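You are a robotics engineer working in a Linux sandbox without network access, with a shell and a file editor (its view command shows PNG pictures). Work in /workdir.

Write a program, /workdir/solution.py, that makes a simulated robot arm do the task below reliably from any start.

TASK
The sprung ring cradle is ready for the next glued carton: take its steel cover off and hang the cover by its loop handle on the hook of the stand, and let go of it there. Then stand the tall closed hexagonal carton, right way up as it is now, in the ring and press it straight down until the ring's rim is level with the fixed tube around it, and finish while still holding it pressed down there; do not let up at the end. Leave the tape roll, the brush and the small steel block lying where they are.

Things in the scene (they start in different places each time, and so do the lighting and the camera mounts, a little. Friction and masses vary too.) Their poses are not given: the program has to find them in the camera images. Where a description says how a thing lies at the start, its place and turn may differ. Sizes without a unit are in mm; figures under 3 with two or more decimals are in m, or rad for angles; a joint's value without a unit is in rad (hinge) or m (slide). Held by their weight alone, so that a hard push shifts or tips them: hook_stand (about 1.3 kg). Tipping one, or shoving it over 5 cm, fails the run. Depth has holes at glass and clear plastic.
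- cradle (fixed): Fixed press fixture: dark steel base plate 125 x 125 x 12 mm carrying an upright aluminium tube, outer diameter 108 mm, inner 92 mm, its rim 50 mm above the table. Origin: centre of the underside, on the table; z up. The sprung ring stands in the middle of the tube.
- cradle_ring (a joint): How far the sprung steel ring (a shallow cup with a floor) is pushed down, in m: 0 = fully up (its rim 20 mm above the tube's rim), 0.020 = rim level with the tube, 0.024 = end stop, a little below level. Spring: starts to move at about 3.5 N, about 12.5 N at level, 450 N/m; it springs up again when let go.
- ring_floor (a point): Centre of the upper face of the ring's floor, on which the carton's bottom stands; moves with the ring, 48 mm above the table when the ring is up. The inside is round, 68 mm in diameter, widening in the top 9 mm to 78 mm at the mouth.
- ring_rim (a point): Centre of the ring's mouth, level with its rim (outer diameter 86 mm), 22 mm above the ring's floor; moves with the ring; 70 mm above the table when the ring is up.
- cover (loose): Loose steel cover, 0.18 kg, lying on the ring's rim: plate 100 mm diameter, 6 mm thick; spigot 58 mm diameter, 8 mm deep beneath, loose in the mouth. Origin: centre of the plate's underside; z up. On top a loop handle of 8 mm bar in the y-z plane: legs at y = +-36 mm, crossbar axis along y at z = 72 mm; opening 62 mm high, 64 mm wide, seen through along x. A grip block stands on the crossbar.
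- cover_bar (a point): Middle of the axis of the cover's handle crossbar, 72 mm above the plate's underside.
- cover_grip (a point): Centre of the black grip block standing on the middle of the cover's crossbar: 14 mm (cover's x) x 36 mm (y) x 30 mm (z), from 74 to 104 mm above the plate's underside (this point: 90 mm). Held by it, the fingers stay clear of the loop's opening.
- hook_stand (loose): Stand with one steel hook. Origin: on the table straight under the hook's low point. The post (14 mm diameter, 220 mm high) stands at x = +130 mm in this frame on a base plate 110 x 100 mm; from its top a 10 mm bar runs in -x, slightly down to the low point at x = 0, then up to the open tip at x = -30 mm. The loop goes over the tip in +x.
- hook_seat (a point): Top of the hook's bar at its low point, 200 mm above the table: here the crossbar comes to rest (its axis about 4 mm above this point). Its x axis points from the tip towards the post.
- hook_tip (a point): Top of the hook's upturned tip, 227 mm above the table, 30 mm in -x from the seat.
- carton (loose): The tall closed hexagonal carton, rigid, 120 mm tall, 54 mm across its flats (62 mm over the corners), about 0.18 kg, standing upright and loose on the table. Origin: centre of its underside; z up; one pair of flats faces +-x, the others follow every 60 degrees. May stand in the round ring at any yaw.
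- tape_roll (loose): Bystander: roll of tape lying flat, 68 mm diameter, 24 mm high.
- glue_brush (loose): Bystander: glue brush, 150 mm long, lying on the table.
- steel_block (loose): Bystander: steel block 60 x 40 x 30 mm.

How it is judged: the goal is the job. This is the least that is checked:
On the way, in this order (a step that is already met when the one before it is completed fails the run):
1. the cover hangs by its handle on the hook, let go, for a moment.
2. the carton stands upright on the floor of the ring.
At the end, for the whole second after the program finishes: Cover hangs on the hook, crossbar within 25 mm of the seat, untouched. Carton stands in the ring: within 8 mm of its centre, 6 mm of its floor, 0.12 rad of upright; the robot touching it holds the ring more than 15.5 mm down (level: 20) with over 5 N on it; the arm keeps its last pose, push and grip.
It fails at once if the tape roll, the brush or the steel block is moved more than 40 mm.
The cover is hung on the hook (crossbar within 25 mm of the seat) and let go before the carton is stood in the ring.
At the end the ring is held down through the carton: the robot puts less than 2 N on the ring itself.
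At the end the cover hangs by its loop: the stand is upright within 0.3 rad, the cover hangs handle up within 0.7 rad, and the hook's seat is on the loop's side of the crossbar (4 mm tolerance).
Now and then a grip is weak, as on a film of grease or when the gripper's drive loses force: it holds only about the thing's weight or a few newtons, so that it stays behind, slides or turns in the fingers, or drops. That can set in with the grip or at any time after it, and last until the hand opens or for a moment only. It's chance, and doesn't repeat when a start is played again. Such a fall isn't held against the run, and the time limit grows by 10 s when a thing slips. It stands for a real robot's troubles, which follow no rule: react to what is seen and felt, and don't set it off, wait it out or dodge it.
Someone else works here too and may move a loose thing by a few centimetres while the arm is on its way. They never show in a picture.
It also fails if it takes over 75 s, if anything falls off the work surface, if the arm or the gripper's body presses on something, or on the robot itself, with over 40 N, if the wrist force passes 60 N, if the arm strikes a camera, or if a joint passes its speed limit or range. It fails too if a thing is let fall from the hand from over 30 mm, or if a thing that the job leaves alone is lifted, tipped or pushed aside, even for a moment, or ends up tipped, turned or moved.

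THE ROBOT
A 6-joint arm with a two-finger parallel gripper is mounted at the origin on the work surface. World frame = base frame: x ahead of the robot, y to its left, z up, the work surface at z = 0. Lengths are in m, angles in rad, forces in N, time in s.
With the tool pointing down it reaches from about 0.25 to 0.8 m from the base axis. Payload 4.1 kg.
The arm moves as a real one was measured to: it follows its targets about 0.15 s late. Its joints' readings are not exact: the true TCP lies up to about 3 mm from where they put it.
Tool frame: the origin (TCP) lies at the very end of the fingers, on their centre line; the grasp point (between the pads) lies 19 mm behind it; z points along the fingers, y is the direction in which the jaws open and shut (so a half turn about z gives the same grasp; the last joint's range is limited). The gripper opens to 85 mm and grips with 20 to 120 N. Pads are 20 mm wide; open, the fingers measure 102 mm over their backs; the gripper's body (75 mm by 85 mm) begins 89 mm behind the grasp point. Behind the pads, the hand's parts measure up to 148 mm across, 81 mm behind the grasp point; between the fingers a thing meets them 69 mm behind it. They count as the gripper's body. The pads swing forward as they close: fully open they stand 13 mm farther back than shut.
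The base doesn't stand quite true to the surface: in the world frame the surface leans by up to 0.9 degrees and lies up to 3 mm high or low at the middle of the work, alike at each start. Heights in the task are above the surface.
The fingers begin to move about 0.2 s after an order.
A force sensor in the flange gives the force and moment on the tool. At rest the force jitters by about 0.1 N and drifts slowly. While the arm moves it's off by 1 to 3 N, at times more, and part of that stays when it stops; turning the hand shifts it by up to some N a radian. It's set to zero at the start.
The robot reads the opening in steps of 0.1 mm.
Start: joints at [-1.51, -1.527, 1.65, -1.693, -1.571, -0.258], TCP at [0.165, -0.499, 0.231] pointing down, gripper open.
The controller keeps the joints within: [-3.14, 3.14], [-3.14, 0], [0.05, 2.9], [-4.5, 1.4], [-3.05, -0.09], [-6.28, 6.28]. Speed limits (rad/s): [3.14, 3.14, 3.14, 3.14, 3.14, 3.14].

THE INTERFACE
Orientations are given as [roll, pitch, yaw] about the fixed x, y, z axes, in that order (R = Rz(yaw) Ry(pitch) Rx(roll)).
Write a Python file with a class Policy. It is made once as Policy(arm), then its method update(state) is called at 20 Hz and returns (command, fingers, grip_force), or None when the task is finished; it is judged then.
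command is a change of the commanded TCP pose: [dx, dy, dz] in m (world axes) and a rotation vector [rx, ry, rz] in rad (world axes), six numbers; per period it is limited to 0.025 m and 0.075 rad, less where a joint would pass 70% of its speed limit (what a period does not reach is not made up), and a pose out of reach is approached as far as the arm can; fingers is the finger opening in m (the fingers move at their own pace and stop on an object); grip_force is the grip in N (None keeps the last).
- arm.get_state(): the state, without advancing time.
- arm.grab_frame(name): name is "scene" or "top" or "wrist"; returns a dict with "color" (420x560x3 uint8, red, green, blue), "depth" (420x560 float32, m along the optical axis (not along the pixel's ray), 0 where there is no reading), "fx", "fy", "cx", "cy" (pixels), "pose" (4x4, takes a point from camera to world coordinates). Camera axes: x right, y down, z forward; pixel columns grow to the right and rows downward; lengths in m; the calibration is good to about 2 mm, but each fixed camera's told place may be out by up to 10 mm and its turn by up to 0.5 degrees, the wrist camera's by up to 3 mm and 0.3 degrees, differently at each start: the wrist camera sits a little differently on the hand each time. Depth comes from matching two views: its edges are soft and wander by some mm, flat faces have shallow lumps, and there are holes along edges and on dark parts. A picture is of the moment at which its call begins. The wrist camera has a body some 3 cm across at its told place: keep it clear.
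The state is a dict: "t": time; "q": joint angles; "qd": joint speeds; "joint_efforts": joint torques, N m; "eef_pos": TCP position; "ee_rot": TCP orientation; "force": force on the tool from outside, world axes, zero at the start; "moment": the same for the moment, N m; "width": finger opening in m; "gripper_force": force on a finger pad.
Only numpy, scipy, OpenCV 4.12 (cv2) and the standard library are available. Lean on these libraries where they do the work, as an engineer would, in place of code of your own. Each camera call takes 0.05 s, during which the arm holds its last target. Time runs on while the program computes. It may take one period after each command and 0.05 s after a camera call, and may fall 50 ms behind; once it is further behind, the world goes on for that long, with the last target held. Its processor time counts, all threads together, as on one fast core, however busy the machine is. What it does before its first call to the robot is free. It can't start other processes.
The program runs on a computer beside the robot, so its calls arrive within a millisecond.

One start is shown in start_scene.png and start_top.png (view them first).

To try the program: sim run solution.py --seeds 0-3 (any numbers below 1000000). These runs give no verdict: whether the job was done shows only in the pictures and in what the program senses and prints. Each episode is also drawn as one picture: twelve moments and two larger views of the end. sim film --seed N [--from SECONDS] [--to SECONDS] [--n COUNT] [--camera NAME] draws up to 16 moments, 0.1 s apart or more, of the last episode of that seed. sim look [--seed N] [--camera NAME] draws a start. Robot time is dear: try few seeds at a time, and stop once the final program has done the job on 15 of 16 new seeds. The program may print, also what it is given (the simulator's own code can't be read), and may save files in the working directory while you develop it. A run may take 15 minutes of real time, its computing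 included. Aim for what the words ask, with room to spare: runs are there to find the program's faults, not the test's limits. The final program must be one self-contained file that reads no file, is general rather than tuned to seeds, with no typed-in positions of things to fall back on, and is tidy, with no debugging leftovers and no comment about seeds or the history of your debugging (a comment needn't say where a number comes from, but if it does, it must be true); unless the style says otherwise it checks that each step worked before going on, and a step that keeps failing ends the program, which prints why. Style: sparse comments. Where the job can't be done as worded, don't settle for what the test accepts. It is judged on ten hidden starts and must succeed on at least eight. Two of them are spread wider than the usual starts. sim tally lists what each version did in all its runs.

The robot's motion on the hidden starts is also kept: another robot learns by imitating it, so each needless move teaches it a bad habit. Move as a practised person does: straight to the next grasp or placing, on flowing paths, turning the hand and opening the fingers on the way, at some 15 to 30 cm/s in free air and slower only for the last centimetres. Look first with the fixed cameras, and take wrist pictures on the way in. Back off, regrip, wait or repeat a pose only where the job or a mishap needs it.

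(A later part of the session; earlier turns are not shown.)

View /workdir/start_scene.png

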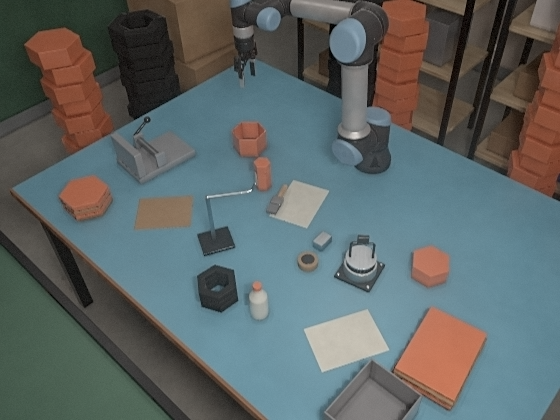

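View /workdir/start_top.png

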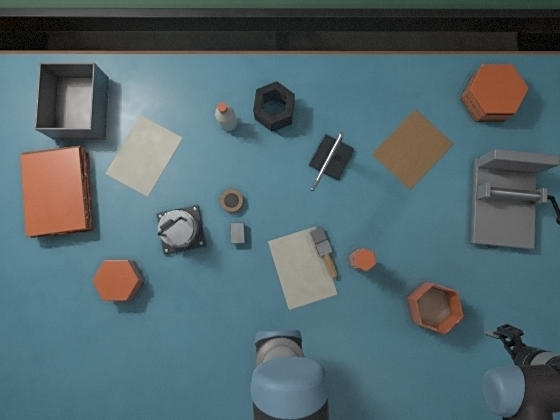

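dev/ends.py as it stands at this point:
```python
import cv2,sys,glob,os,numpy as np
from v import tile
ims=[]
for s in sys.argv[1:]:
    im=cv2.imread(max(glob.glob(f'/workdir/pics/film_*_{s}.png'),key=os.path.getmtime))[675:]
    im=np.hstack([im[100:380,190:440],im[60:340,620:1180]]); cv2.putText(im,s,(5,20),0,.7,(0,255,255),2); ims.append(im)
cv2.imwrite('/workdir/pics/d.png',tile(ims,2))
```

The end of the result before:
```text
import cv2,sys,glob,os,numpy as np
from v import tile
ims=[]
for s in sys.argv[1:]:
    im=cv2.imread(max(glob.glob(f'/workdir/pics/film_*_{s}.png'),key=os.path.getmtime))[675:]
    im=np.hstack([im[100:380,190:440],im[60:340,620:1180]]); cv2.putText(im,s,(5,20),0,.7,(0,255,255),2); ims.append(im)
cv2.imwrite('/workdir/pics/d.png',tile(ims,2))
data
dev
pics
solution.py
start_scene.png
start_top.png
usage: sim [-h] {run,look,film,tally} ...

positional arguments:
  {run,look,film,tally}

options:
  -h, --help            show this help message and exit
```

```bash
cd /workdir; sed -n 378,850p solution.py
```

```bash
cd /workdir; md5sum solution.py; sim run solution.py --seeds 100-107
```

```text
    if len(points) < 60:
        return None
    axis, centre = cv2.fitLine(points.astype(np.float32), cv2.DIST_HUBER, 0.004, 1e-4, 1e-3).reshape(2, 2)
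    axis *= np.sign(axis @ last[:2, 0])
    along, across = ((points - centre) @ np.array([axis, [-axis[1], axis[0]]]).T).T
    along = along[abs(across) < 0.008]
    if len(along) < 50 or np.ptp(along) < 0.05:
        return None
    yaw = np.arctan2(axis[1], axis[0])
    seat = centre + axis * (np.percentile(along, 1) + 0.031)
    guess = pose([*seat, view.surface(seat)], yaw)
    ahead, aside, below = apply(inv(view.tool) @ guess, HOOK_AXIS[0])
    if ahead > 0.025 or abs(aside) > 0.06:
        if not view.sees(apply(guess, [HOOK_AXIS[0] - [0.012, 0, 0], [0.02, 0, 0.2]]), 0.35):
            return None
        T = refit(view, hook_shape, guess, LENGTHWISE, 0.008)
        return T if T is not None and view.on(lambda p: norm(p - HOOK_AXIS[0], axis=1), T, 0.012).sum() >= 5 else None
    if below > 0.06:
        return None
    # The hand may hide the tip. The bar's line and slope still show a move, though less exactly.
    seat = centre + axis * ((last[:2, 3] - centre) @ axis)
    T = refit(view, hook_shape, pose([*seat, last[2, 3]], yaw), [0], 0.012)
    if T is None:
        return None
    moved = apply(inv(last), T[:3, 3])
    return T if abs(moved[0]) > 0.008 or abs(moved[1]) > 0.003 else last


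def spot_ring(view, last):
    if not view.sees(apply(last, disc(0.05, RING_RIM, 3)), 0.45):
        return None
    view.drop(view.height < 0.025)
    x, y, z = apply(inv(last), view.points).T
    rim = (abs(np.hypot(x, y) - 0.04) < 0.012) & (abs(z - RING_RIM) < 0.008)
    sectors = np.histogram(np.arctan2(y, x)[rim], 12, (-np.pi, np.pi))[0]
    return refit(view, cradle_shape, last, SHIFT, 0.012, 0.6) if np.sum(sectors > 3) >= 7 else None


def lying_frame(T):
    """The same origin and z axis, with y horizontal and x upward."""
    y = np.cross(T[:3, 2], UP)
    y /= norm(y)
    lying = T.copy()
    lying[:3, :2] = np.c_[np.cross(y, T[:3, 2]), y]
    return lying


def lid_first(view, T):
    """A lying carton's pose with z towards the end that shows the lid's seam."""
    lines = cv2.morphologyEx(view.frame["color"][..., 0].astype(np.float32), cv2.MORPH_BLACKHAT, np.ones((5, 5)))
    z, y = np.meshgrid(LID_SEAM + np.linspace(-0.008, 0.008, 33), np.linspace(-0.012, 0.012, 13))
    patch = np.dstack([0 * y + CARTON_WIDTH / 2, y, z])
    return max(T, T @ pose(CARTON_HEIGHT * UP) @ DOWN,
               key=lambda end: sample(view.frame, lines, apply(lying_frame(end), patch)).mean(0).max())


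def cover_guesses(centre, top):
    for yaw in np.arange(4) * np.pi / 4:
        yield cover_from_above, pose([*centre, top - 0.104], yaw)
    for yaw in np.arange(10) * np.pi / 5:
        yield cover_shape, pose([*centre, top - 0.045], yaw) @ pose([-0.003, 0, 0], pitch=1.98)


def carton_guesses(centre, top):
    for yaw in (0, np.pi / 6):
        yield carton_shape, pose([*centre, top - CARTON_HEIGHT], yaw)
    for yaw in np.arange(6) * np.pi / 6:
        yield carton_shape, (pose([*centre, top - CARTON_WIDTH / 2], yaw, np.pi / 2)
                             @ pose(-CARTON_HEIGHT / 2 * UP, np.pi / 2))


def spot_fallen(view, thing, eligible):
    """The pose, standing or lying, that best explains the heap of points nearest its last place."""
    tall = view.points[eligible & (view.height > 0.035)]
    if len(tall) < 40:
        return None
    crowd = cKDTree(tall[:, :2]).query_ball_point(tall[:, :2], 0.02, return_length=True) > 25
    if not crowd.any():
        return None
    centre = tall[crowd][norm(tall[crowd, :2] - thing.pose[:2, 3], axis=1).argmin(), :2]
    for radius in (0.1, 0.075):
        heap = tall[norm(tall[:, :2] - centre, axis=1) < radius]
        centre = heap[:, :2].mean(0)
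    points = view.points[norm(view.points[:, :2] - centre, axis=1) < 0.1]
    fits = [fit(shape, points, guess, FREE, (0.01, 0.003, 0.0012))
            for shape, guess in thing.guesses(centre, np.percentile(heap[:, 2], 98))]
    T = max(fits, key=lambda f: f[1])[0]
    return T if np.mean(abs(thing.shape(apply(inv(T), heap))) < 0.004) > 0.7 else None


def camera_side_offset(frame, tool):
    """The open fingers lie symmetric about the tool's centre line."""
    view = View(frame)
    x, y, z = apply(inv(tool), view.points[view.valid]).T
    pads = [y[(abs(x) < 0.005) & (abs(z + 0.035) < 0.015) & (abs(y - side) < 0.012)]
            for side in (OPEN / 2, -OPEN / 2)]
    if min(map(len, pads)) < 20:
        return 0.0
    return np.clip(-(np.median(pads[0]) + np.median(pads[1])) / 2, -0.004, 0.004)


# Paths

# Fingers, knuckles and camera with their margins: (radius, underside above the TCP).
HAND_PARTS = [(0.07, -0.02), (0.10, 0.05), (0.12, 0.15)]
HAND_POINTS = np.array(
    [[0.08, -0.012, -0.175]]
    + [[0, side * y, z] for side in (-1, 1) for y, z in ((0.045, -0.005), (0.047, -0.04), (0.065, -0.09))]
    + [[x, y, z] for x in (-0.035, 0, 0.035) for y in (-0.04, -0.02, 0, 0.02, 0.04) for z in (-0.11, -0.2, -0.28)])


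class HeightMap:
    CELL, SIZE = 0.01, 200

    def __init__(self, points, heights=None):
        self.heights = np.zeros((self.SIZE, self.SIZE), np.float32) if heights is None else heights.copy()
        np.maximum.at(self.heights, self.cells(points), points[:, 2])

    def cells(self, points):
        index = np.clip(np.round(points[..., :2] / self.CELL).astype(int) + self.SIZE // 2, 0, self.SIZE - 1)
        return index[..., 0], index[..., 1]

    def grown(self, radius):
        size = 2 * round(radius / self.CELL) + 1
        return cv2.dilate(self.heights, cv2.getStructuringElement(cv2.MORPH_ELLIPSE, (size, size)))

    def intrusion(self, points, parts):
        """How far parts (radius, underside above the point) carried at the points lack clearance."""
        floor = np.max([self.grown(radius) - underside for radius, underside in parts], axis=0)
        return np.maximum(floor[self.cells(points)] - points[..., 2], 0)

    def crowding(self, hands, margin):
        """How far tool poses cut into obstacles, or take the wrist too near the base or too far out."""
        hands = np.array(hands)
        points = np.array([apply(hand, HAND_POINTS) for hand in hands])
        wrist = norm(hands[:, :2, 3] - 0.3 * hands[:, :2, 2], axis=1)
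        return self.intrusion(points, [(margin, -0.4 * margin)]).sum(1) + np.maximum(abs(wrist - 0.53) - 0.27, 0)


def route(head, tail, obstacles, parts, ceiling):
    """Control points of the shortest of a family of splines that clears the obstacles."""
    head, tail = np.array(head), np.array(tail)
    chord = tail[0] - head[-1]
    side = np.cross(UP, chord)
    side /= max(norm(side), 1e-9)
    bulges, rises = (0, -0.04, 0.04, -0.09, 0.09, -0.16, 0.16), (0, 0.025, 0.05, 0.1, 0.15, 0.22)
    options = np.array([o for o in itertools.product(bulges, bulges, rises, rises) if o[0] * o[1] >= 0])
    vias = head[-1] + np.outer([1 / 3, 2 / 3], chord) + options[:, :2, None] * side + options[:, 2:, None] * UP
    vias[..., 2] = np.minimum(vias[..., 2], ceiling)
    polygons = np.concatenate([np.tile(head, (len(vias), 1, 1)), vias, np.tile(tail, (len(vias), 1, 1))], axis=1)
    n = polygons.shape[1]
    free = np.linspace(max(len(head) - 1.5, 0), min(len(head) + 1.5, n - 2), 30)
    curves = BSpline.design_matrix(free, knots(n), 2).toarray() @ polygons
    steps = np.diff(polygons, axis=1)
    lengths = norm(steps, axis=2)
    bends = norm(np.diff(steps / (lengths[..., None] + 1e-9), axis=1), axis=2)
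    lack = obstacles.intrusion(curves, parts) + np.maximum(0.27 - norm(curves[..., :2], axis=2), 0)
    cost = lengths.sum(1) + 0.012 * (bends ** 2).sum(1) + 4 * lack.max(1) + 20 * lack.mean(1)
    return polygons[cost.argmin()]


def knots(count):
    return np.r_[0, 0, np.arange(count - 1), count - 2, count - 2]


class Path:
    """A spline by arc length, with the speeds that its bends and its end allow."""

    def __init__(self, polygon, careful):
        n = len(polygon)
        curve = BSpline(knots(n), polygon, 2)(np.linspace(0, n - 2, 400))
        arc = np.r_[0, np.cumsum(norm(np.diff(curve, axis=0), axis=1))]
        self.length, self.end = arc[-1], curve[-1]
        self.arc = np.linspace(0, self.length, max(int(self.length / 0.004), 4))
        self.points = np.column_stack([np.interp(self.arc, arc, c) for c in curve.T])
        ds = max(self.arc[1], 1e-6)
        bend = norm(np.gradient(np.gradient(self.points, ds, axis=0), ds, axis=0), axis=1)
        left = self.length - self.arc
        squared = np.clip(ACCEL / (bend + 1e-6), 0.06 ** 2, np.where(left < careful, NEAR_SPEED, SPEED) ** 2)
        squared = np.minimum(squared, 0.03 ** 2 + 2 * BRAKE * left)
        ahead = np.minimum.accumulate((squared + 2 * ACCEL * self.arc)[::-1])[::-1]
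        self.speeds = np.sqrt(ahead - 2 * ACCEL * self.arc)

    def at(self, s):
        return np.array([np.interp(s, self.arc, c) for c in self.points.T])


@dataclass(eq=False)
class Thing:
    name: str
    pose: np.ndarray
    shape: Callable
    spot: Callable
    outline: np.ndarray
    guesses: Callable = None
    seen_at: float = -np.inf


@dataclass
class Grasp:
    hold: np.ndarray    # the tool in the thing's frame
    width: float
    depth: float        # how far the fingers reach over the thing
    opening: float
    tracked: bool = True


class Policy:
    def __init__(self, arm):
        self.arm = arm
        self.state = self.target = None
        self.fingers = OPEN
        self.velocity, self.force_level, self.free_force = np.zeros((3, 3))
        self.held = self.in_hand = self.grasp = None
        self.picked_at = np.zeros(3)
        self.way_out, self.trail, self.slides = [], [], []
        self.steps = self.run()

    def update(self, state):
        self.state = state
        self.force_level += 0.12 * (state["force"] - self.force_level)
        try:
            return next(self.steps, None)
        except Failure as failure:
            print(f"Stopped at {state['t']:.1f} s: {failure}")
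            return None

    def run(self):
        self.target = self.tool()
        self.survey()
        yield from self.attempt("hanging the cover", self.hang_cover, self.cover)
        yield from self.attempt("pressing the carton", self.press_carton, self.carton)

    def attempt(self, name, step, thing):
        trouble = None
        for _ in range(TRIES):
            try:
                if trouble:
                    yield from self.recover(thing, trouble)
                return (yield from step())
            except Mishap as mishap:
                trouble = mishap
                print(f"{self.state['t']:.1f} s, {name}: {trouble}")
        raise Failure(f"{name} failed {TRIES} times, last because {trouble}")

    # Sensing

    def tool(self):
        return pose(self.state["eef_pos"], *self.state["ee_rot"][::-1])

    def survey(self):
        self.camera_offset = camera_side_offset(self.arm.grab_frame("wrist"), self.tool())
        view, side_view = View(self.arm.grab_frame("top")), View(self.arm.grab_frame("scene"))
        handle = np.linspace([0, -0.04, 0.104], [0, 0.04, 0.104], 12)
        self.cover = Thing("cover", survey_cover(view), cover_shape, spot_cover,
                           np.r_[disc(0.05, 0.003), disc(0.029, -0.008), handle], cover_guesses)
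        self.carton = Thing("carton", survey_carton(view), carton_shape, spot_carton,
                            np.concatenate([disc(0.031, z) for z in np.linspace(0, CARTON_HEIGHT, 7)]),
                            carton_guesses)
        self.hook = Thing("hook", survey_hook(view, side_view), hook_shape, spot_hook,
                          np.linspace([-0.035, 0, 0.227], [0.137, 0, 0.227], 36))
        self.ring = Thing("ring", pose([*self.cover.pose[:2, 3], 0]), cradle_shape, spot_ring, disc(0.054, RING_RIM))
        self.things = [self.cover, self.carton, self.hook, self.ring]
        robot = ndimage.binary_dilation(view.valid & (view.height > 0.25), iterations=10)
        points = np.dstack([view.points[..., :2], view.height])[view.valid & ~robot & (view.height > 0.015)]
        points = points[(norm(points[:, :2] - self.carton.pose[:2, 3], axis=1) > 0.055)
                        & (norm(points[:, :2] - self.ring.pose[:2, 3], axis=1) > 0.08)
                        & (hook_shape(apply(inv(self.hook.pose), points)) > 0.04)]
        self.clutter = HeightMap(points)

    def obstacles(self, without=None):
        outlines = []
        for thing in self.things:
            if thing is not self.held and thing is not without:
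                outline = thing.outline
                if thing is self.hook and self.held is self.cover:
                    outline = outline[outline[:, 0] > 0.02]    # the loop is to go over the tip
                elif thing is self.hook and thing.seen_at < 0:
                    outline = (outline[::3, None] + disc(0.035, 0, 7)).reshape(-1, 3)    # it may get moved
                outlines.append(apply(thing.pose, outline))
        return HeightMap(np.concatenate(outlines), self.clutter.heights)

    def look(self):
        self.state = self.arm.get_state()
        view = CloseView(self.arm.grab_frame("wrist"), self.tool(), self.state["width"], self.camera_offset)
        if self.held:
            if self.grasp.tracked:
                self.track_load(view)
            self.held.pose = view.tool @ self.in_hand
            view.drop(view.on(self.held.shape, self.held.pose, 0.008))
        return view

    def track_load(self, view):
        load, in_hand = self.held, self.in_hand
        model = cover_from_above if load is self.cover else load.shape
        others = view.on(hook_shape, self.hook.pose, 0.006) | view.on(cradle_shape, self.ring.pose, 0.004)
        points = view.points[view.on(load.shape, view.tool @ in_hand, 0.025) & ~others]
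        if len(points) > 100:
            slip, explained = fit(lambda p: model(apply(inv(in_hand), p)), apply(inv(view.tool), points),
                                  np.eye(4), SLIP)
            if explained > 0.6:
                self.in_hand = slip @ in_hand
                self.slides.append((self.in_hand @ self.grasp.hold)[2, 3])

    def watch(self, thing, view, spot=None):
        T = (spot or thing.spot)(view, thing.pose)
        if T is not None:
            thing.pose, thing.seen_at = T, self.state["t"]

    def check_grip(self):
        load = self.held
        if load and self.state["width"] < self.grasp.width - 0.010:
            self.held = None
            raise Mishap(f"the {load.name} slipped out of the fingers")

    def grip_is_weak(self):
        """A slip that has stopped and left enough between the pads does not count."""
        slid = self.slides[-1]
        still_sliding = np.diff(self.slides[-3:]).min() > 0.0015
        left_behind = slid > 0.008 and norm(self.held.pose[:3, 3] - self.picked_at) < 0.008
        return (self.state["gripper_force"] < 0.25 * GRIP or still_sliding or left_behind
                or slid > 0.6 * self.grasp.depth)

    def check_entry(self, thing, error):
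        if thing is not self.ring and self.state["t"] - thing.seen_at > 2.0:
            raise Blocked(f"the wrist camera lost sight of the {thing.name}")
        if norm(error[:2]) > (0.028 if thing is self.hook else 0.016):
            raise Blocked(f"the {thing.name} moved at the last moment")

    # Motion

    def feasible(self, move, turn):
        """The share of a step that the controller will carry out in one period."""
        joints = np.linalg.lstsq(jacobian(self.state["q"], self.state["eef_pos"]), np.r_[move, turn], rcond=None)[0]
        return 1 / max(1, norm(move) / 0.0245, norm(turn) / 0.073, abs(joints).max() / JOINT_STEP)

    def command(self, move=np.zeros(3), turn=np.zeros(3)):
        step = np.r_[move, turn] * self.feasible(move, turn)
        self.target[:3, 3] += step[:3]
        self.target[:3, :3] = Rotation.from_rotvec(step[3:]).as_matrix() @ self.target[:3, :3]
        return step, self.fingers, GRIP

    def stop(self, reason):
        """Take back what the arm has not yet followed of its target."""
        self.velocity = np.zeros(3)
        yield self.command(self.state["eef_pos"] - self.target[:3, 3])
        raise Blocked(reason)

    def wait(self, seconds):
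        for _ in range(round(seconds / PERIOD)):
            self.velocity = 0.5 * self.velocity
            yield self.command(self.velocity * PERIOD)

    def plan(self, aim, gate, straight=False):
        goal, lead_in = aim()
        here, end = self.target[:3, 3], goal[:3, 3]
        if straight:
            return Path(np.linspace(here, end, 3), gate)
        head = [here] + [here + offset for offset in self.way_out]
        if norm(self.velocity) > 0.02:
            head = [here, here + 0.12 * self.velocity]
        parts, ceiling = list(HAND_PARTS), 0.45
        if self.held:
            underside = apply(self.target @ self.in_hand, self.held.outline)[:, 2].min() - here[2]
            parts.append((self.held.outline[:, 0].max() + 0.025, underside - 0.025))
        if self.held is self.cover:
            ceiling = max(here[2], lead_in[0][2] + 0.005)    # the plate has to come in under the hook
        return Path(route(head, [*lead_in, end], self.obstacles(), parts, ceiling), 1.6 * gate)

    def travel(self, aim, thing=None, gate=0.0, spot=None, straight=False, fingers=None):
        """Fly to aim(), a tool pose and the points that lead into it, watching the thing it aims at.

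        The last `gate` metres are entered only in line with a fresh sighting of that thing.
        """
        path = self.plan(aim, gate, straight)
        clear = 0.6 * norm(self.way_out[-1]) if len(self.way_out) else 0.0
        self.trail = []
        s, speed, shift, spin = 0.0, norm(self.velocity), np.zeros(3), np.zeros(3)
        picture = 6
        for tick in range(400):
            left = path.length - s
            watching = thing and left < 0.45 and (left > 0.01 or thing is self.hook)
            if tick < picture and not (self.held or watching):
                picture = tick + 2
            # A picture costs a period; the steps on either side of it make that up.
            dt = 1.5 * PERIOD if tick >= picture - 1 else PERIOD
            if tick == picture:
                picture += 3 if watching and left < gate + 0.1 else 5
                view = self.look()
                if watching:
                    self.watch(thing, view, spot)
                if self.held is self.cover and self.ring.seen_at < 0:
                    self.watch(self.ring, view)
            if s < clear:
                self.force_level += 0.4 * (self.state["force"] - self.force_level)
            else:
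                self.way_out, self.fingers = [], fingers or self.fingers
            if norm(self.state["force"] - self.force_level) > 9:
                yield from self.stop("the hand ran into something")
            self.check_grip()
            if thing and self.held and left > gate + 0.06 and self.grip_is_weak():
                raise Slipping(f"the grip on the {self.held.name} is weak")

            goal = aim()[0]
            error = goal[:3, 3] - path.end - shift
            turn = turn_between(self.target, goal)
            if left <= 0 and norm(error) < 0.001 and norm(turn) < 0.02:
                self.velocity = np.zeros(3)
                return
            if left > gate:
                self.free_force = self.force_level.copy()
            elif thing:
                self.check_entry(thing, error)
            if s >= clear and left > gate + 0.2 and norm(error) > 0.012 and not straight:
                path = self.plan(aim, gate)
                s, clear, left, shift, error = 0.0, 0.0, path.length, np.zeros(3), np.zeros(3)

            room = max(left - gate, 0)
            lag = max((norm(turn) - 0.1) / (0.9 * TURN_RATE), (norm(error) - 0.004) / 0.06, 1e-3)
            top_speed = min(np.interp(s + speed * dt, path.arc, path.speeds), SPEED if lag <= 1e-3 else room / lag)
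            speed = np.clip(max(top_speed, 0.02), speed - 2 * ACCEL * dt, speed + ACCEL * dt)
            nudge = np.zeros(3)
            if s >= min(clear, path.length):
                nudge = limited(error * dt / 0.15, 0.1 * dt)
                spin += 0.5 * (limited(turn / max((room - 0.01) / speed, 0.2), TURN_RATE) - spin)
            dt *= self.feasible(path.at(s + speed * dt) - path.at(s) + nudge, spin * dt)
            s, shift = min(s + speed * dt, path.length), shift + nudge
            move = path.at(s) + shift - self.target[:3, 3]
            self.velocity = limited(move / dt, SPEED)
            self.trail.append(self.target[:3, 3].copy())
            yield self.command(move, spin * dt)
        raise Blocked("the hand did not arrive")

    def back_off(self, distance):
        """Retrace the end of the last path."""
        while self.trail and distance > 0:
            move = limited(self.trail[-1] - self.target[:3, 3], 0.15 * PERIOD)
            if norm(move) < 0.149 * PERIOD:
                self.trail.pop()
            distance -= norm(move)
            yield self.command(move)

    def easiest(self, hands, obstacles):
        """Index of the tool pose that needs the least turning, clear of obstacles and within reach."""
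        hands = np.array(hands)
        turns = np.array([turn_between(self.target, hand) for hand in hands])
        winding = abs(self.state["q"][5] - turns[:, 2])
        return np.argmin(norm(turns, axis=1) - 3 * abs(hands[:, 2, 2])
                         + 100 * (obstacles.crowding(hands, 0.02) + 3 * obstacles.crowding(hands, 0.01))
                         + 5 * np.maximum(winding - 3.2, 0))

    def fetch(self, thing, grasp, spot=None):
        def aim():
            hand = levelled(thing.pose) @ grasp.hold
            return hand, apply(hand, [[0, 0, -grasp.depth - 0.06], [0, 0, -grasp.depth - 0.005]])

        offset = apply(inv(aim()[0]), self.target[:3, 3])
        in_line = (norm(offset[:2]) < 0.012 and offset[2] > -grasp.depth - 0.06
                   and norm(turn_between(self.target, aim()[0])) < 0.2)
        if in_line:
            self.way_out = []
        yield from self.travel(aim, thing, grasp.depth + 0.008, spot, in_line, grasp.opening)
        self.fingers = 0.0
        yield from self.wait(0.3)
        for _ in range(30):
            before = self.state["width"]
            yield self.command()
            if before - self.state["width"] < 0.0004 and before < grasp.opening - 0.006:
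                break
        if not -0.008 < self.state["width"] - grasp.width < 0.009:
            raise Blocked(f"the fingers closed to {1000 * self.state['width']:.0f} mm, not on the {thing.name}")
        self.picked_at = thing.pose[:3, 3].copy()
        if self.state["gripper_force"] < 0.3 * GRIP:
```

```text
51f90944c8cf1b4f125a1413061ca06d  solution.py
seed 100: ran (17.37 s, 0.07 s of it while the program computed)
  peaks (forces smoothed over 0.04 s; joint_speed as a share of its limit): {'wrist_N': 11.11, 'joint_speed': 0.22}
seed 101: ran (16.62 s, 0.07 s of it while the program computed)
  peaks (forces smoothed over 0.04 s; joint_speed as a share of its limit): {'wrist_N': 11.55, 'joint_speed': 0.33}
seed 102: ran (19.42 s, 0.07 s of it while the program computed)
  peaks (forces smoothed over 0.04 s; joint_speed as a share of its limit): {'wrist_N': 10.41, 'joint_speed': 0.26}; upsets: ['hook_stand was moved 26 mm at 9.4 s']
seed 103: ran (16.02 s, 0.07 s of it while the program computed)
  peaks (forces smoothed over 0.04 s; joint_speed as a share of its limit): {'wrist_N': 11.06, 'joint_speed': 0.31}; upsets: ['hook_stand was moved 18 mm at 5.3 s']
seed 104: ran (16.46 s, 0.06 s of it while the program computed)
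  peaks (forces smoothed over 0.04 s; joint_speed as a share of its limit): {'wrist_N': 11.17, 'joint_speed': 0.32}
seed 105: ran (19.67 s, 0.07 s of it while the program computed)
  peaks (forces smoothed over 0.04 s; joint_speed as a share of its limit): {'wrist_N': 10.44, 'joint_speed': 0.3}
seed 106: ran (16.16 s, 0.06 s of it while the program computed)
  peaks (forces smoothed over 0.04 s; joint_speed as a share of its limit): {'wrist_N': 11.23, 'joint_speed': 0.23}
seed 107: ran (16.58 s, 0.08 s of it while the program computed)
  peaks (forces smoothed over 0.04 s; joint_speed as a share of its limit): {'wrist_N': 11.34, 'joint_speed': 0.31}
seed 100 drawn, picture: /workdir/pics/film_73_100.png
seed 101 drawn, picture: /workdir/pics/film_73_101.png
seed 102 drawn, picture: /workdir/pics/film_73_102.png
seed 103 drawn, picture: /workdir/pics/film_73_103.png
seed 104 drawn, picture: /workdir/pics/film_73_104.png
seed 105 drawn, picture: /workdir/pics/film_73_105.png
seed 106 drawn, picture: /workdir/pics/film_73_106.png
seed 107 drawn, picture: /workdir/pics/film_73_107.png
8 run
```

```bash
cd /workdir; python3 dev/ends.py 100 101 102 103 104 105 106 107
```

View /workdir/pics/d.png

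View /workdir/pics/film_73_102.png

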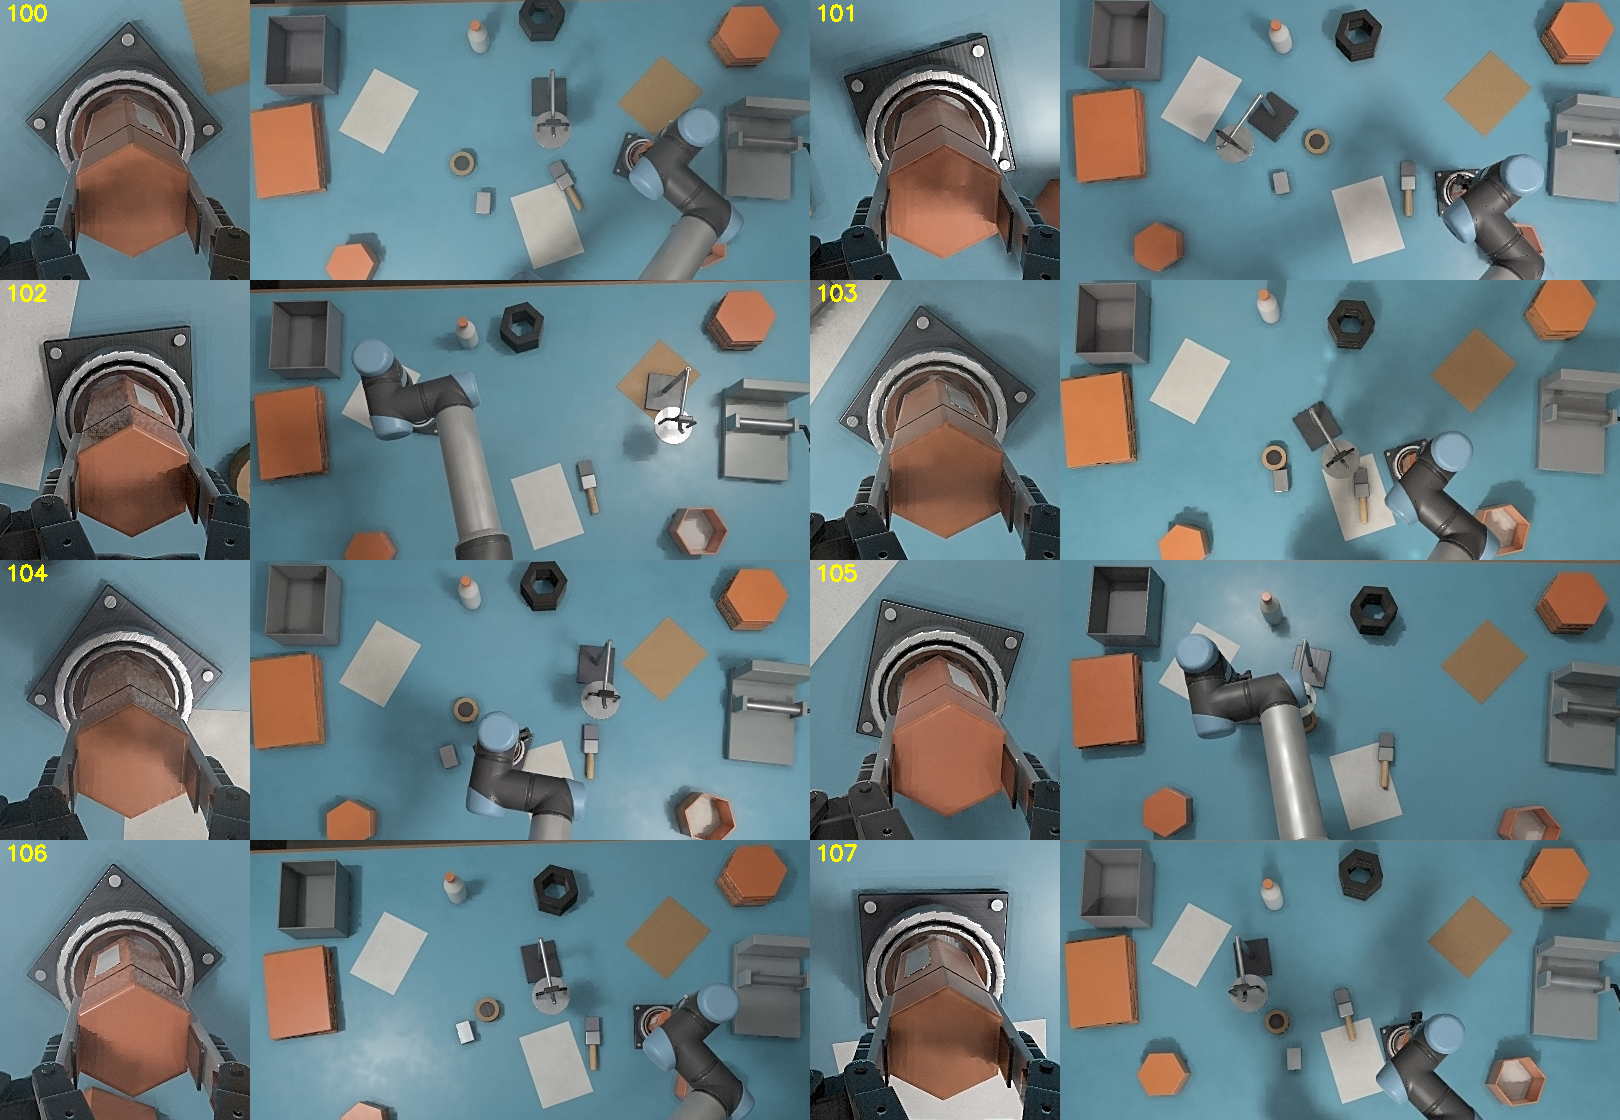

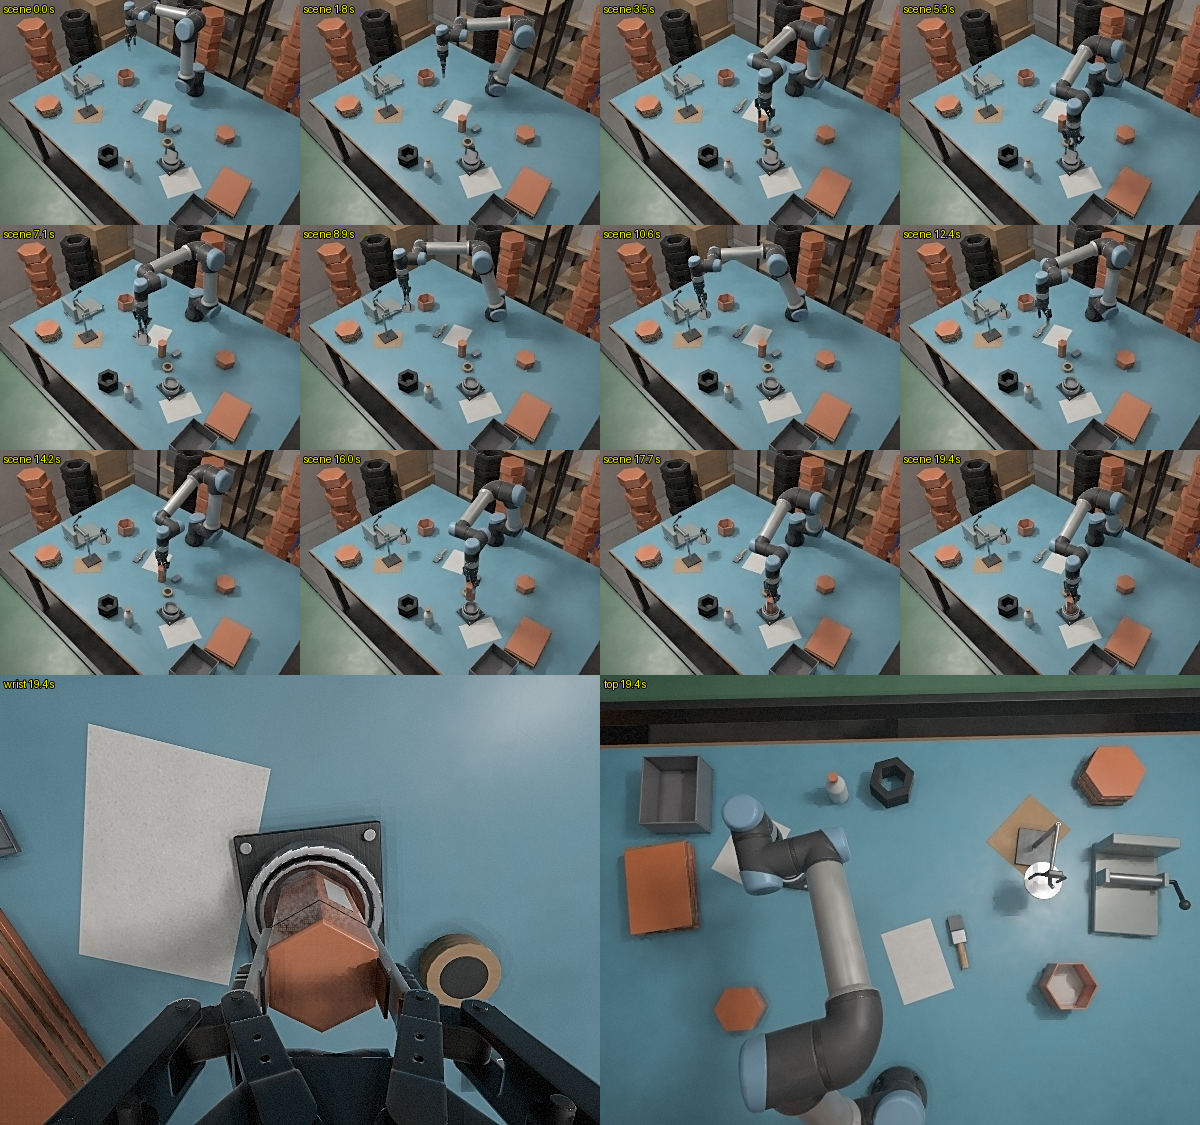

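View /workdir/pics/film_73_105.png

```bash
cd /workdir; sim run solution.py --seeds 108-115; python3 dev/ends.py 108 109 110 111 112 113 114 115
```

View /workdir/pics/d.png

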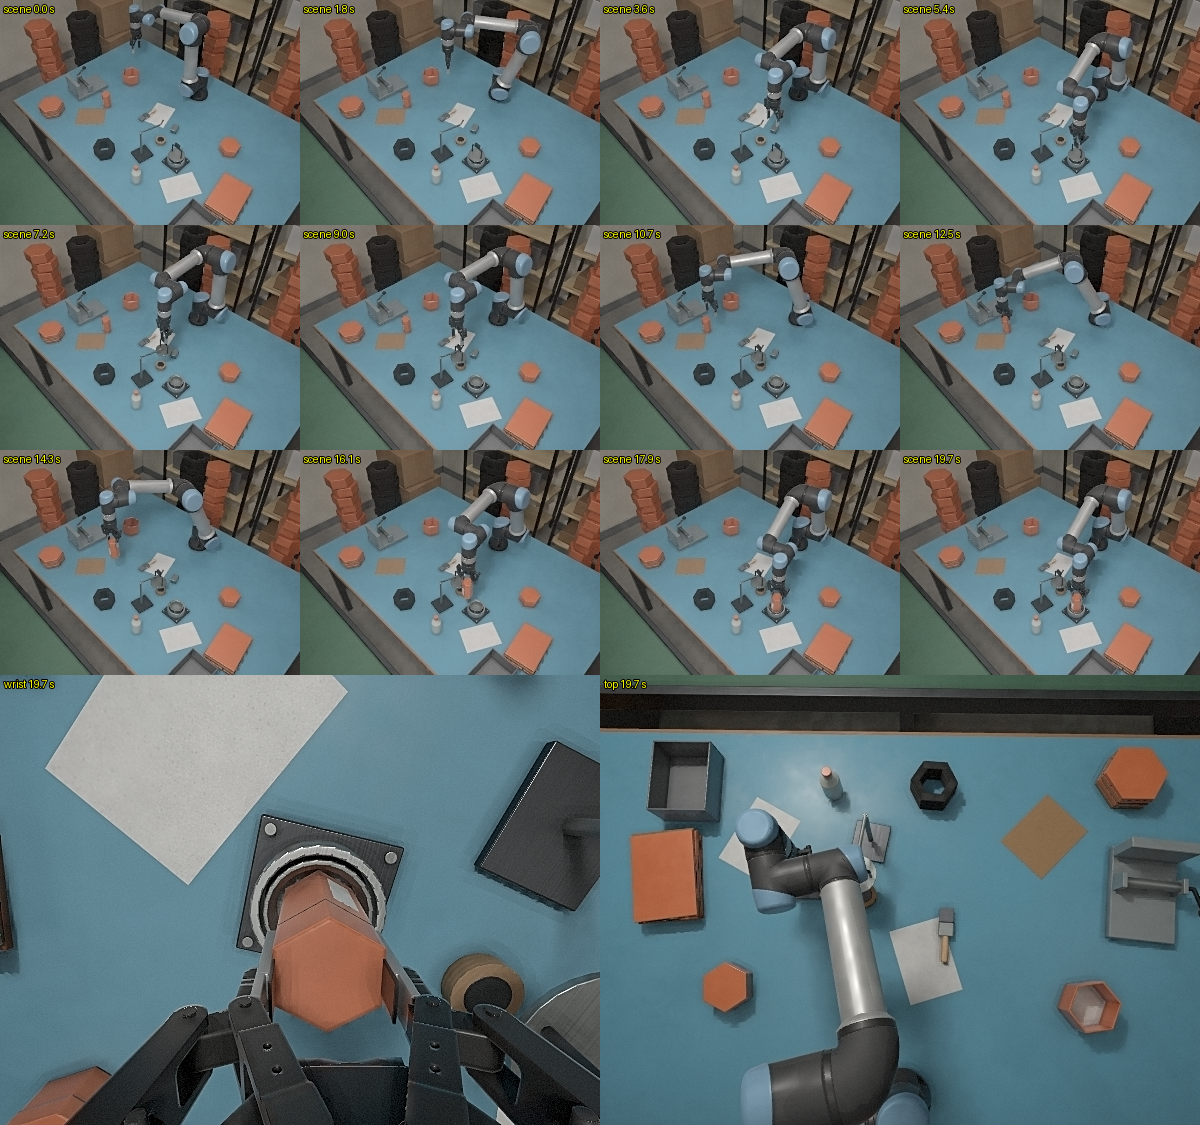

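```text
seed 108: ran (16.92 s, 0.07 s of it while the program computed)
  peaks (forces smoothed over 0.04 s; joint_speed as a share of its limit): {'wrist_N': 11.48, 'joint_speed': 0.37}; upsets: ['hook_stand was moved 27 mm at 7.1 s']
seed 109: ran (17.62 s, 0.07 s of it while the program computed)
  peaks (forces smoothed over 0.04 s; joint_speed as a share of its limit): {'wrist_N': 10.64, 'joint_speed': 0.29}
  printed:
    3.3 s, hanging the cover: the grip on the cover is weak
seed 110: ran (18.67 s, 0.07 s of it while the program computed)
  peaks (forces smoothed over 0.04 s; joint_speed as a share of its limit): {'wrist_N': 10.31, 'joint_speed': 0.23}
  printed:
    10.4 s, pressing the carton: the grip on the carton is weak
seed 111: ran (18.17 s, 0.07 s of it while the program computed)
  peaks (forces smoothed over 0.04 s; joint_speed as a share of its limit): {'wrist_N': 11.06, 'joint_speed': 0.28}
  printed:
    9.8 s, pressing the carton: the grip on the carton is weak
seed 112: ran (17.78 s, 0.08 s of it while the program computed)
  peaks (forces smoothed over 0.04 s; joint_speed as a share of its limit): {'wrist_N': 12.41, 'joint_speed': 0.25}
seed 113: ran (22.8 s)
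  peaks (forces smoothed over 0.04 s; joint_speed as a share of its limit): {'wrist_N': 10.74, 'joint_speed': 0.3}
  printed:
    19.0 s, pressing the carton: the carton slid in the fingers and did not press the ring level
seed 114: ran (19.81 s, 0.06 s of it while the program computed)
  peaks (forces smoothed over 0.04 s; joint_speed as a share of its limit): {'wrist_N': 10.78, 'joint_speed': 0.35}
seed 115: ran (19.18 s, 0.08 s of it while the program computed)
  peaks (forces smoothed over 0.04 s; joint_speed as a share of its limit): {'wrist_N': 14.6, 'joint_speed': 0.25}
seed 108 drawn, picture: /workdir/pics/film_81_108.png
seed 109 drawn, picture: /workdir/pics/film_81_109.png
seed 110 drawn, picture: /workdir/pics/film_81_110.png
seed 111 drawn, picture: /workdir/pics/film_81_111.png
seed 112 drawn, picture: /workdir/pics/film_81_112.png
seed 113 drawn, picture: /workdir/pics/film_81_113.png
seed 114 drawn, picture: /workdir/pics/film_81_114.png
seed 115 drawn, picture: /workdir/pics/film_81_115.png
8 run
```

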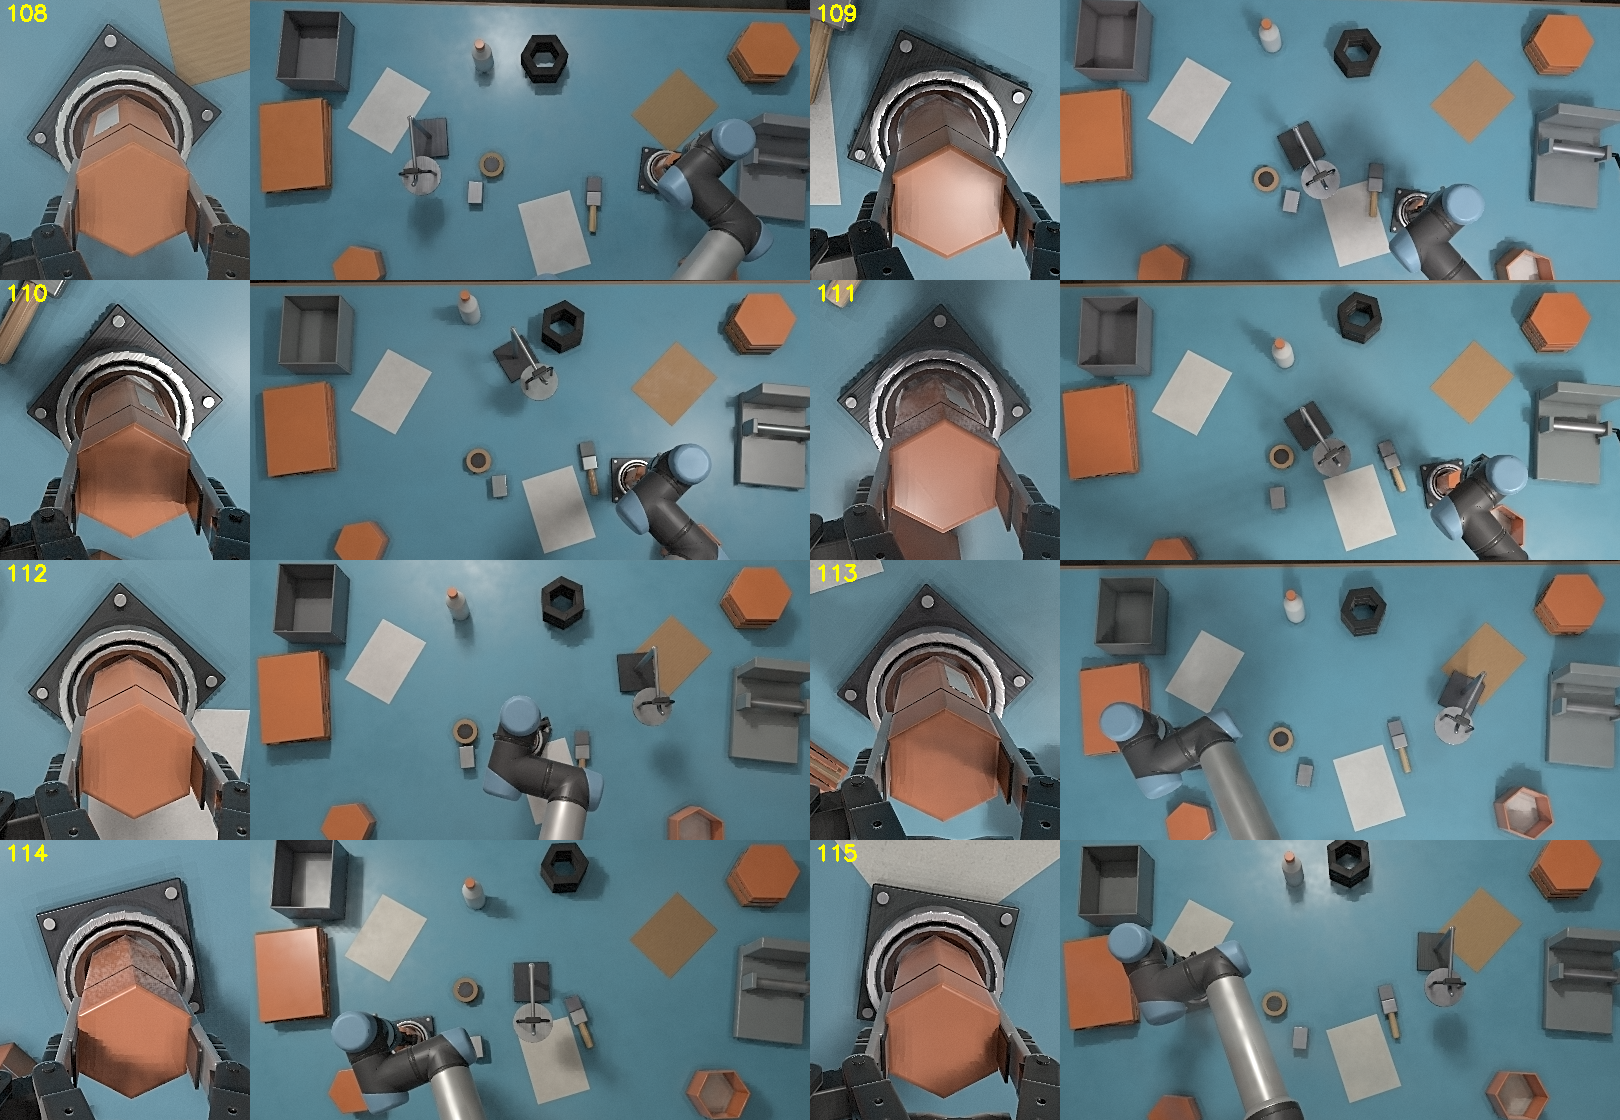

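```bash
cd /workdir; sim film --seed 105 --from 14.5 --to 19.6 --n 9 --camera top; sim film --seed 113 --from 17.5 --to 22.8 --n 12 --camera wrist; sim tally | tail -40; md5sum solution.py; grep -nE "seed|open\(|import " solution.py
```

```text
picture: /workdir/pics/part_4_105.png
picture: /workdir/pics/part_5_113.png
versions 1-3: 18 runs
version 4, dev/run.py: 8 runs, on seeds 1,3-9; peak wrist force 45 N, highest fall 6 mm, largest shift of a thing to be left alone 0 mm
version 5, dev/run.py: 4 runs, on seeds 1,4,6,9; peak wrist force 17 N, highest fall 0 mm, largest shift of a thing to be left alone 0 mm
version 6, dev/run.py: 12 runs, on seeds 10-21; peak wrist force 13 N, highest fall 1 mm, largest shift of a thing to be left alone 0 mm
version 7, dev/run.py: 3 runs, on seeds 11,16,20; peak wrist force 11 N, highest fall 0 mm, largest shift of a thing to be left alone 0 mm
version 8, dev/run.py: 4 runs, on seeds 22-25; peak wrist force 61 N, highest fall 137 mm, largest shift of a thing to be left alone 4 mm
version 9, dev/run.py: 4 runs, on seeds 22,25-27; peak wrist force 61 N, highest fall 109 mm, largest shift of a thing to be left alone 258 mm
version 10, dev/run.py: 4 runs, on seeds 25,28-30; peak wrist force 18 N, highest fall 110 mm, largest shift of a thing to be left alone 8 mm
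version 11, dev/run.py: 1 runs, on seeds 30; peak wrist force 18 N, highest fall 88 mm, largest shift of a thing to be left alone 8 mm
version 12, dev/run.py: 3 runs, on seeds 31-33; peak wrist force 13 N, highest fall 3 mm, largest shift of a thing to be left alone 0 mm
version 13, dev/run.py: 2 runs, on seeds 34-35; peak wrist force 11 N, highest fall 0 mm, largest shift of a thing to be left alone 0 mm
version 14, dev/run.py: 2 runs, on seeds 36-37; peak wrist force 25 N, highest fall 23 mm, largest shift of a thing to be left alone 0 mm
version 15, solution.py as it stands: 16 runs, on seeds 100-115; peak wrist force 15 N, highest fall 1 mm, largest shift of a thing to be left alone 0 mm
51f90944c8cf1b4f125a1413061ca06d  solution.py
2:import itertools
3:from dataclasses import dataclass
4:from typing import Callable
6:import cv2
7:import numpy as np
8:from scipy import ndimage
9:from scipy.interpolate import BSpline
10:from scipy.optimize import least_squares
11:from scipy.spatial import cKDTree
12:from scipy.spatial.transform import Rotation
```

View /workdir/pics/part_4_105.png

View /workdir/pics/part_5_113.png

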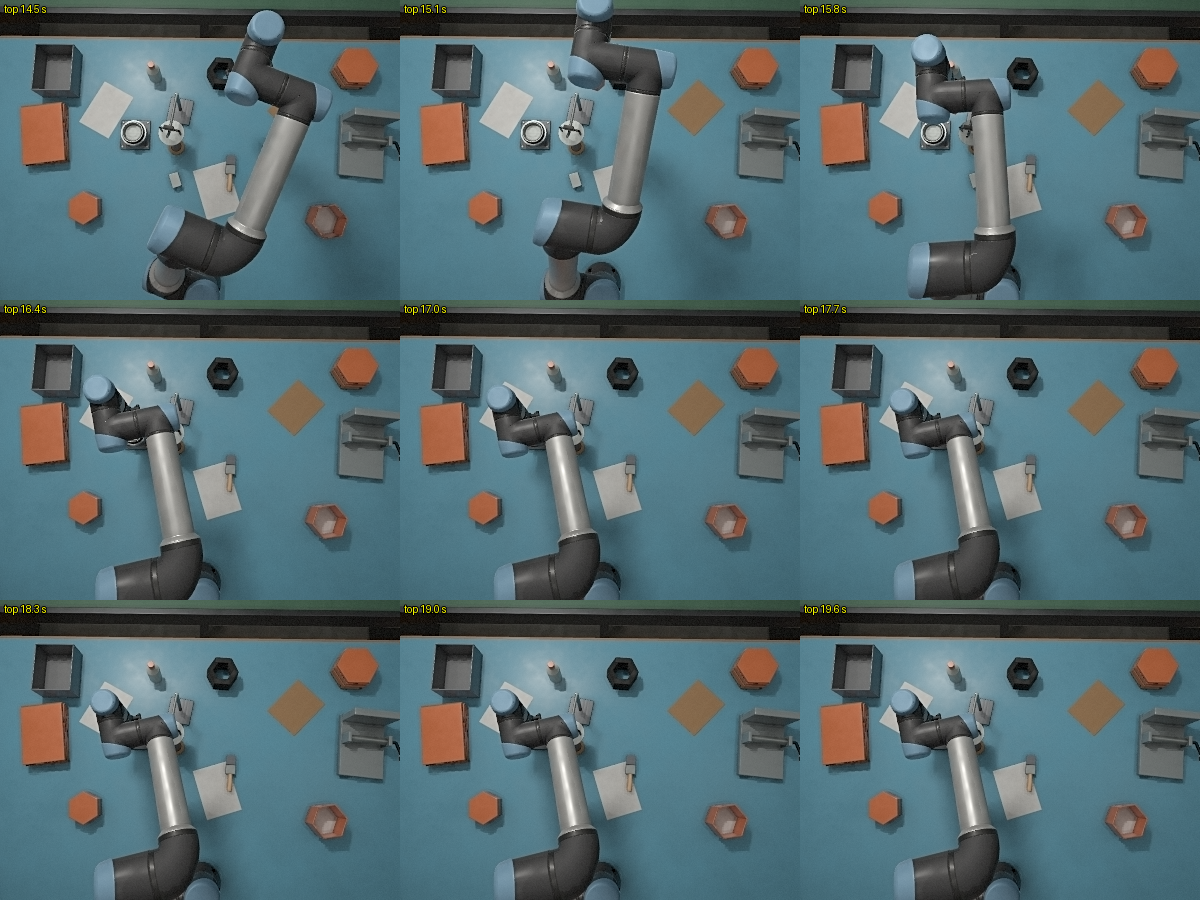

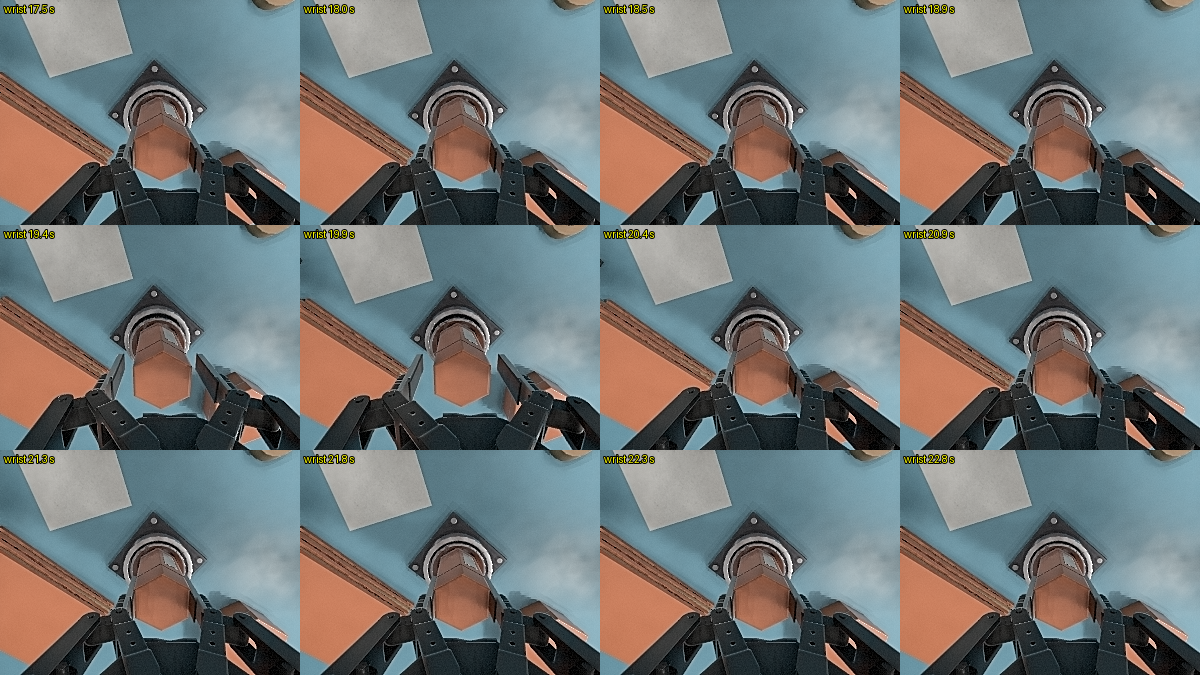

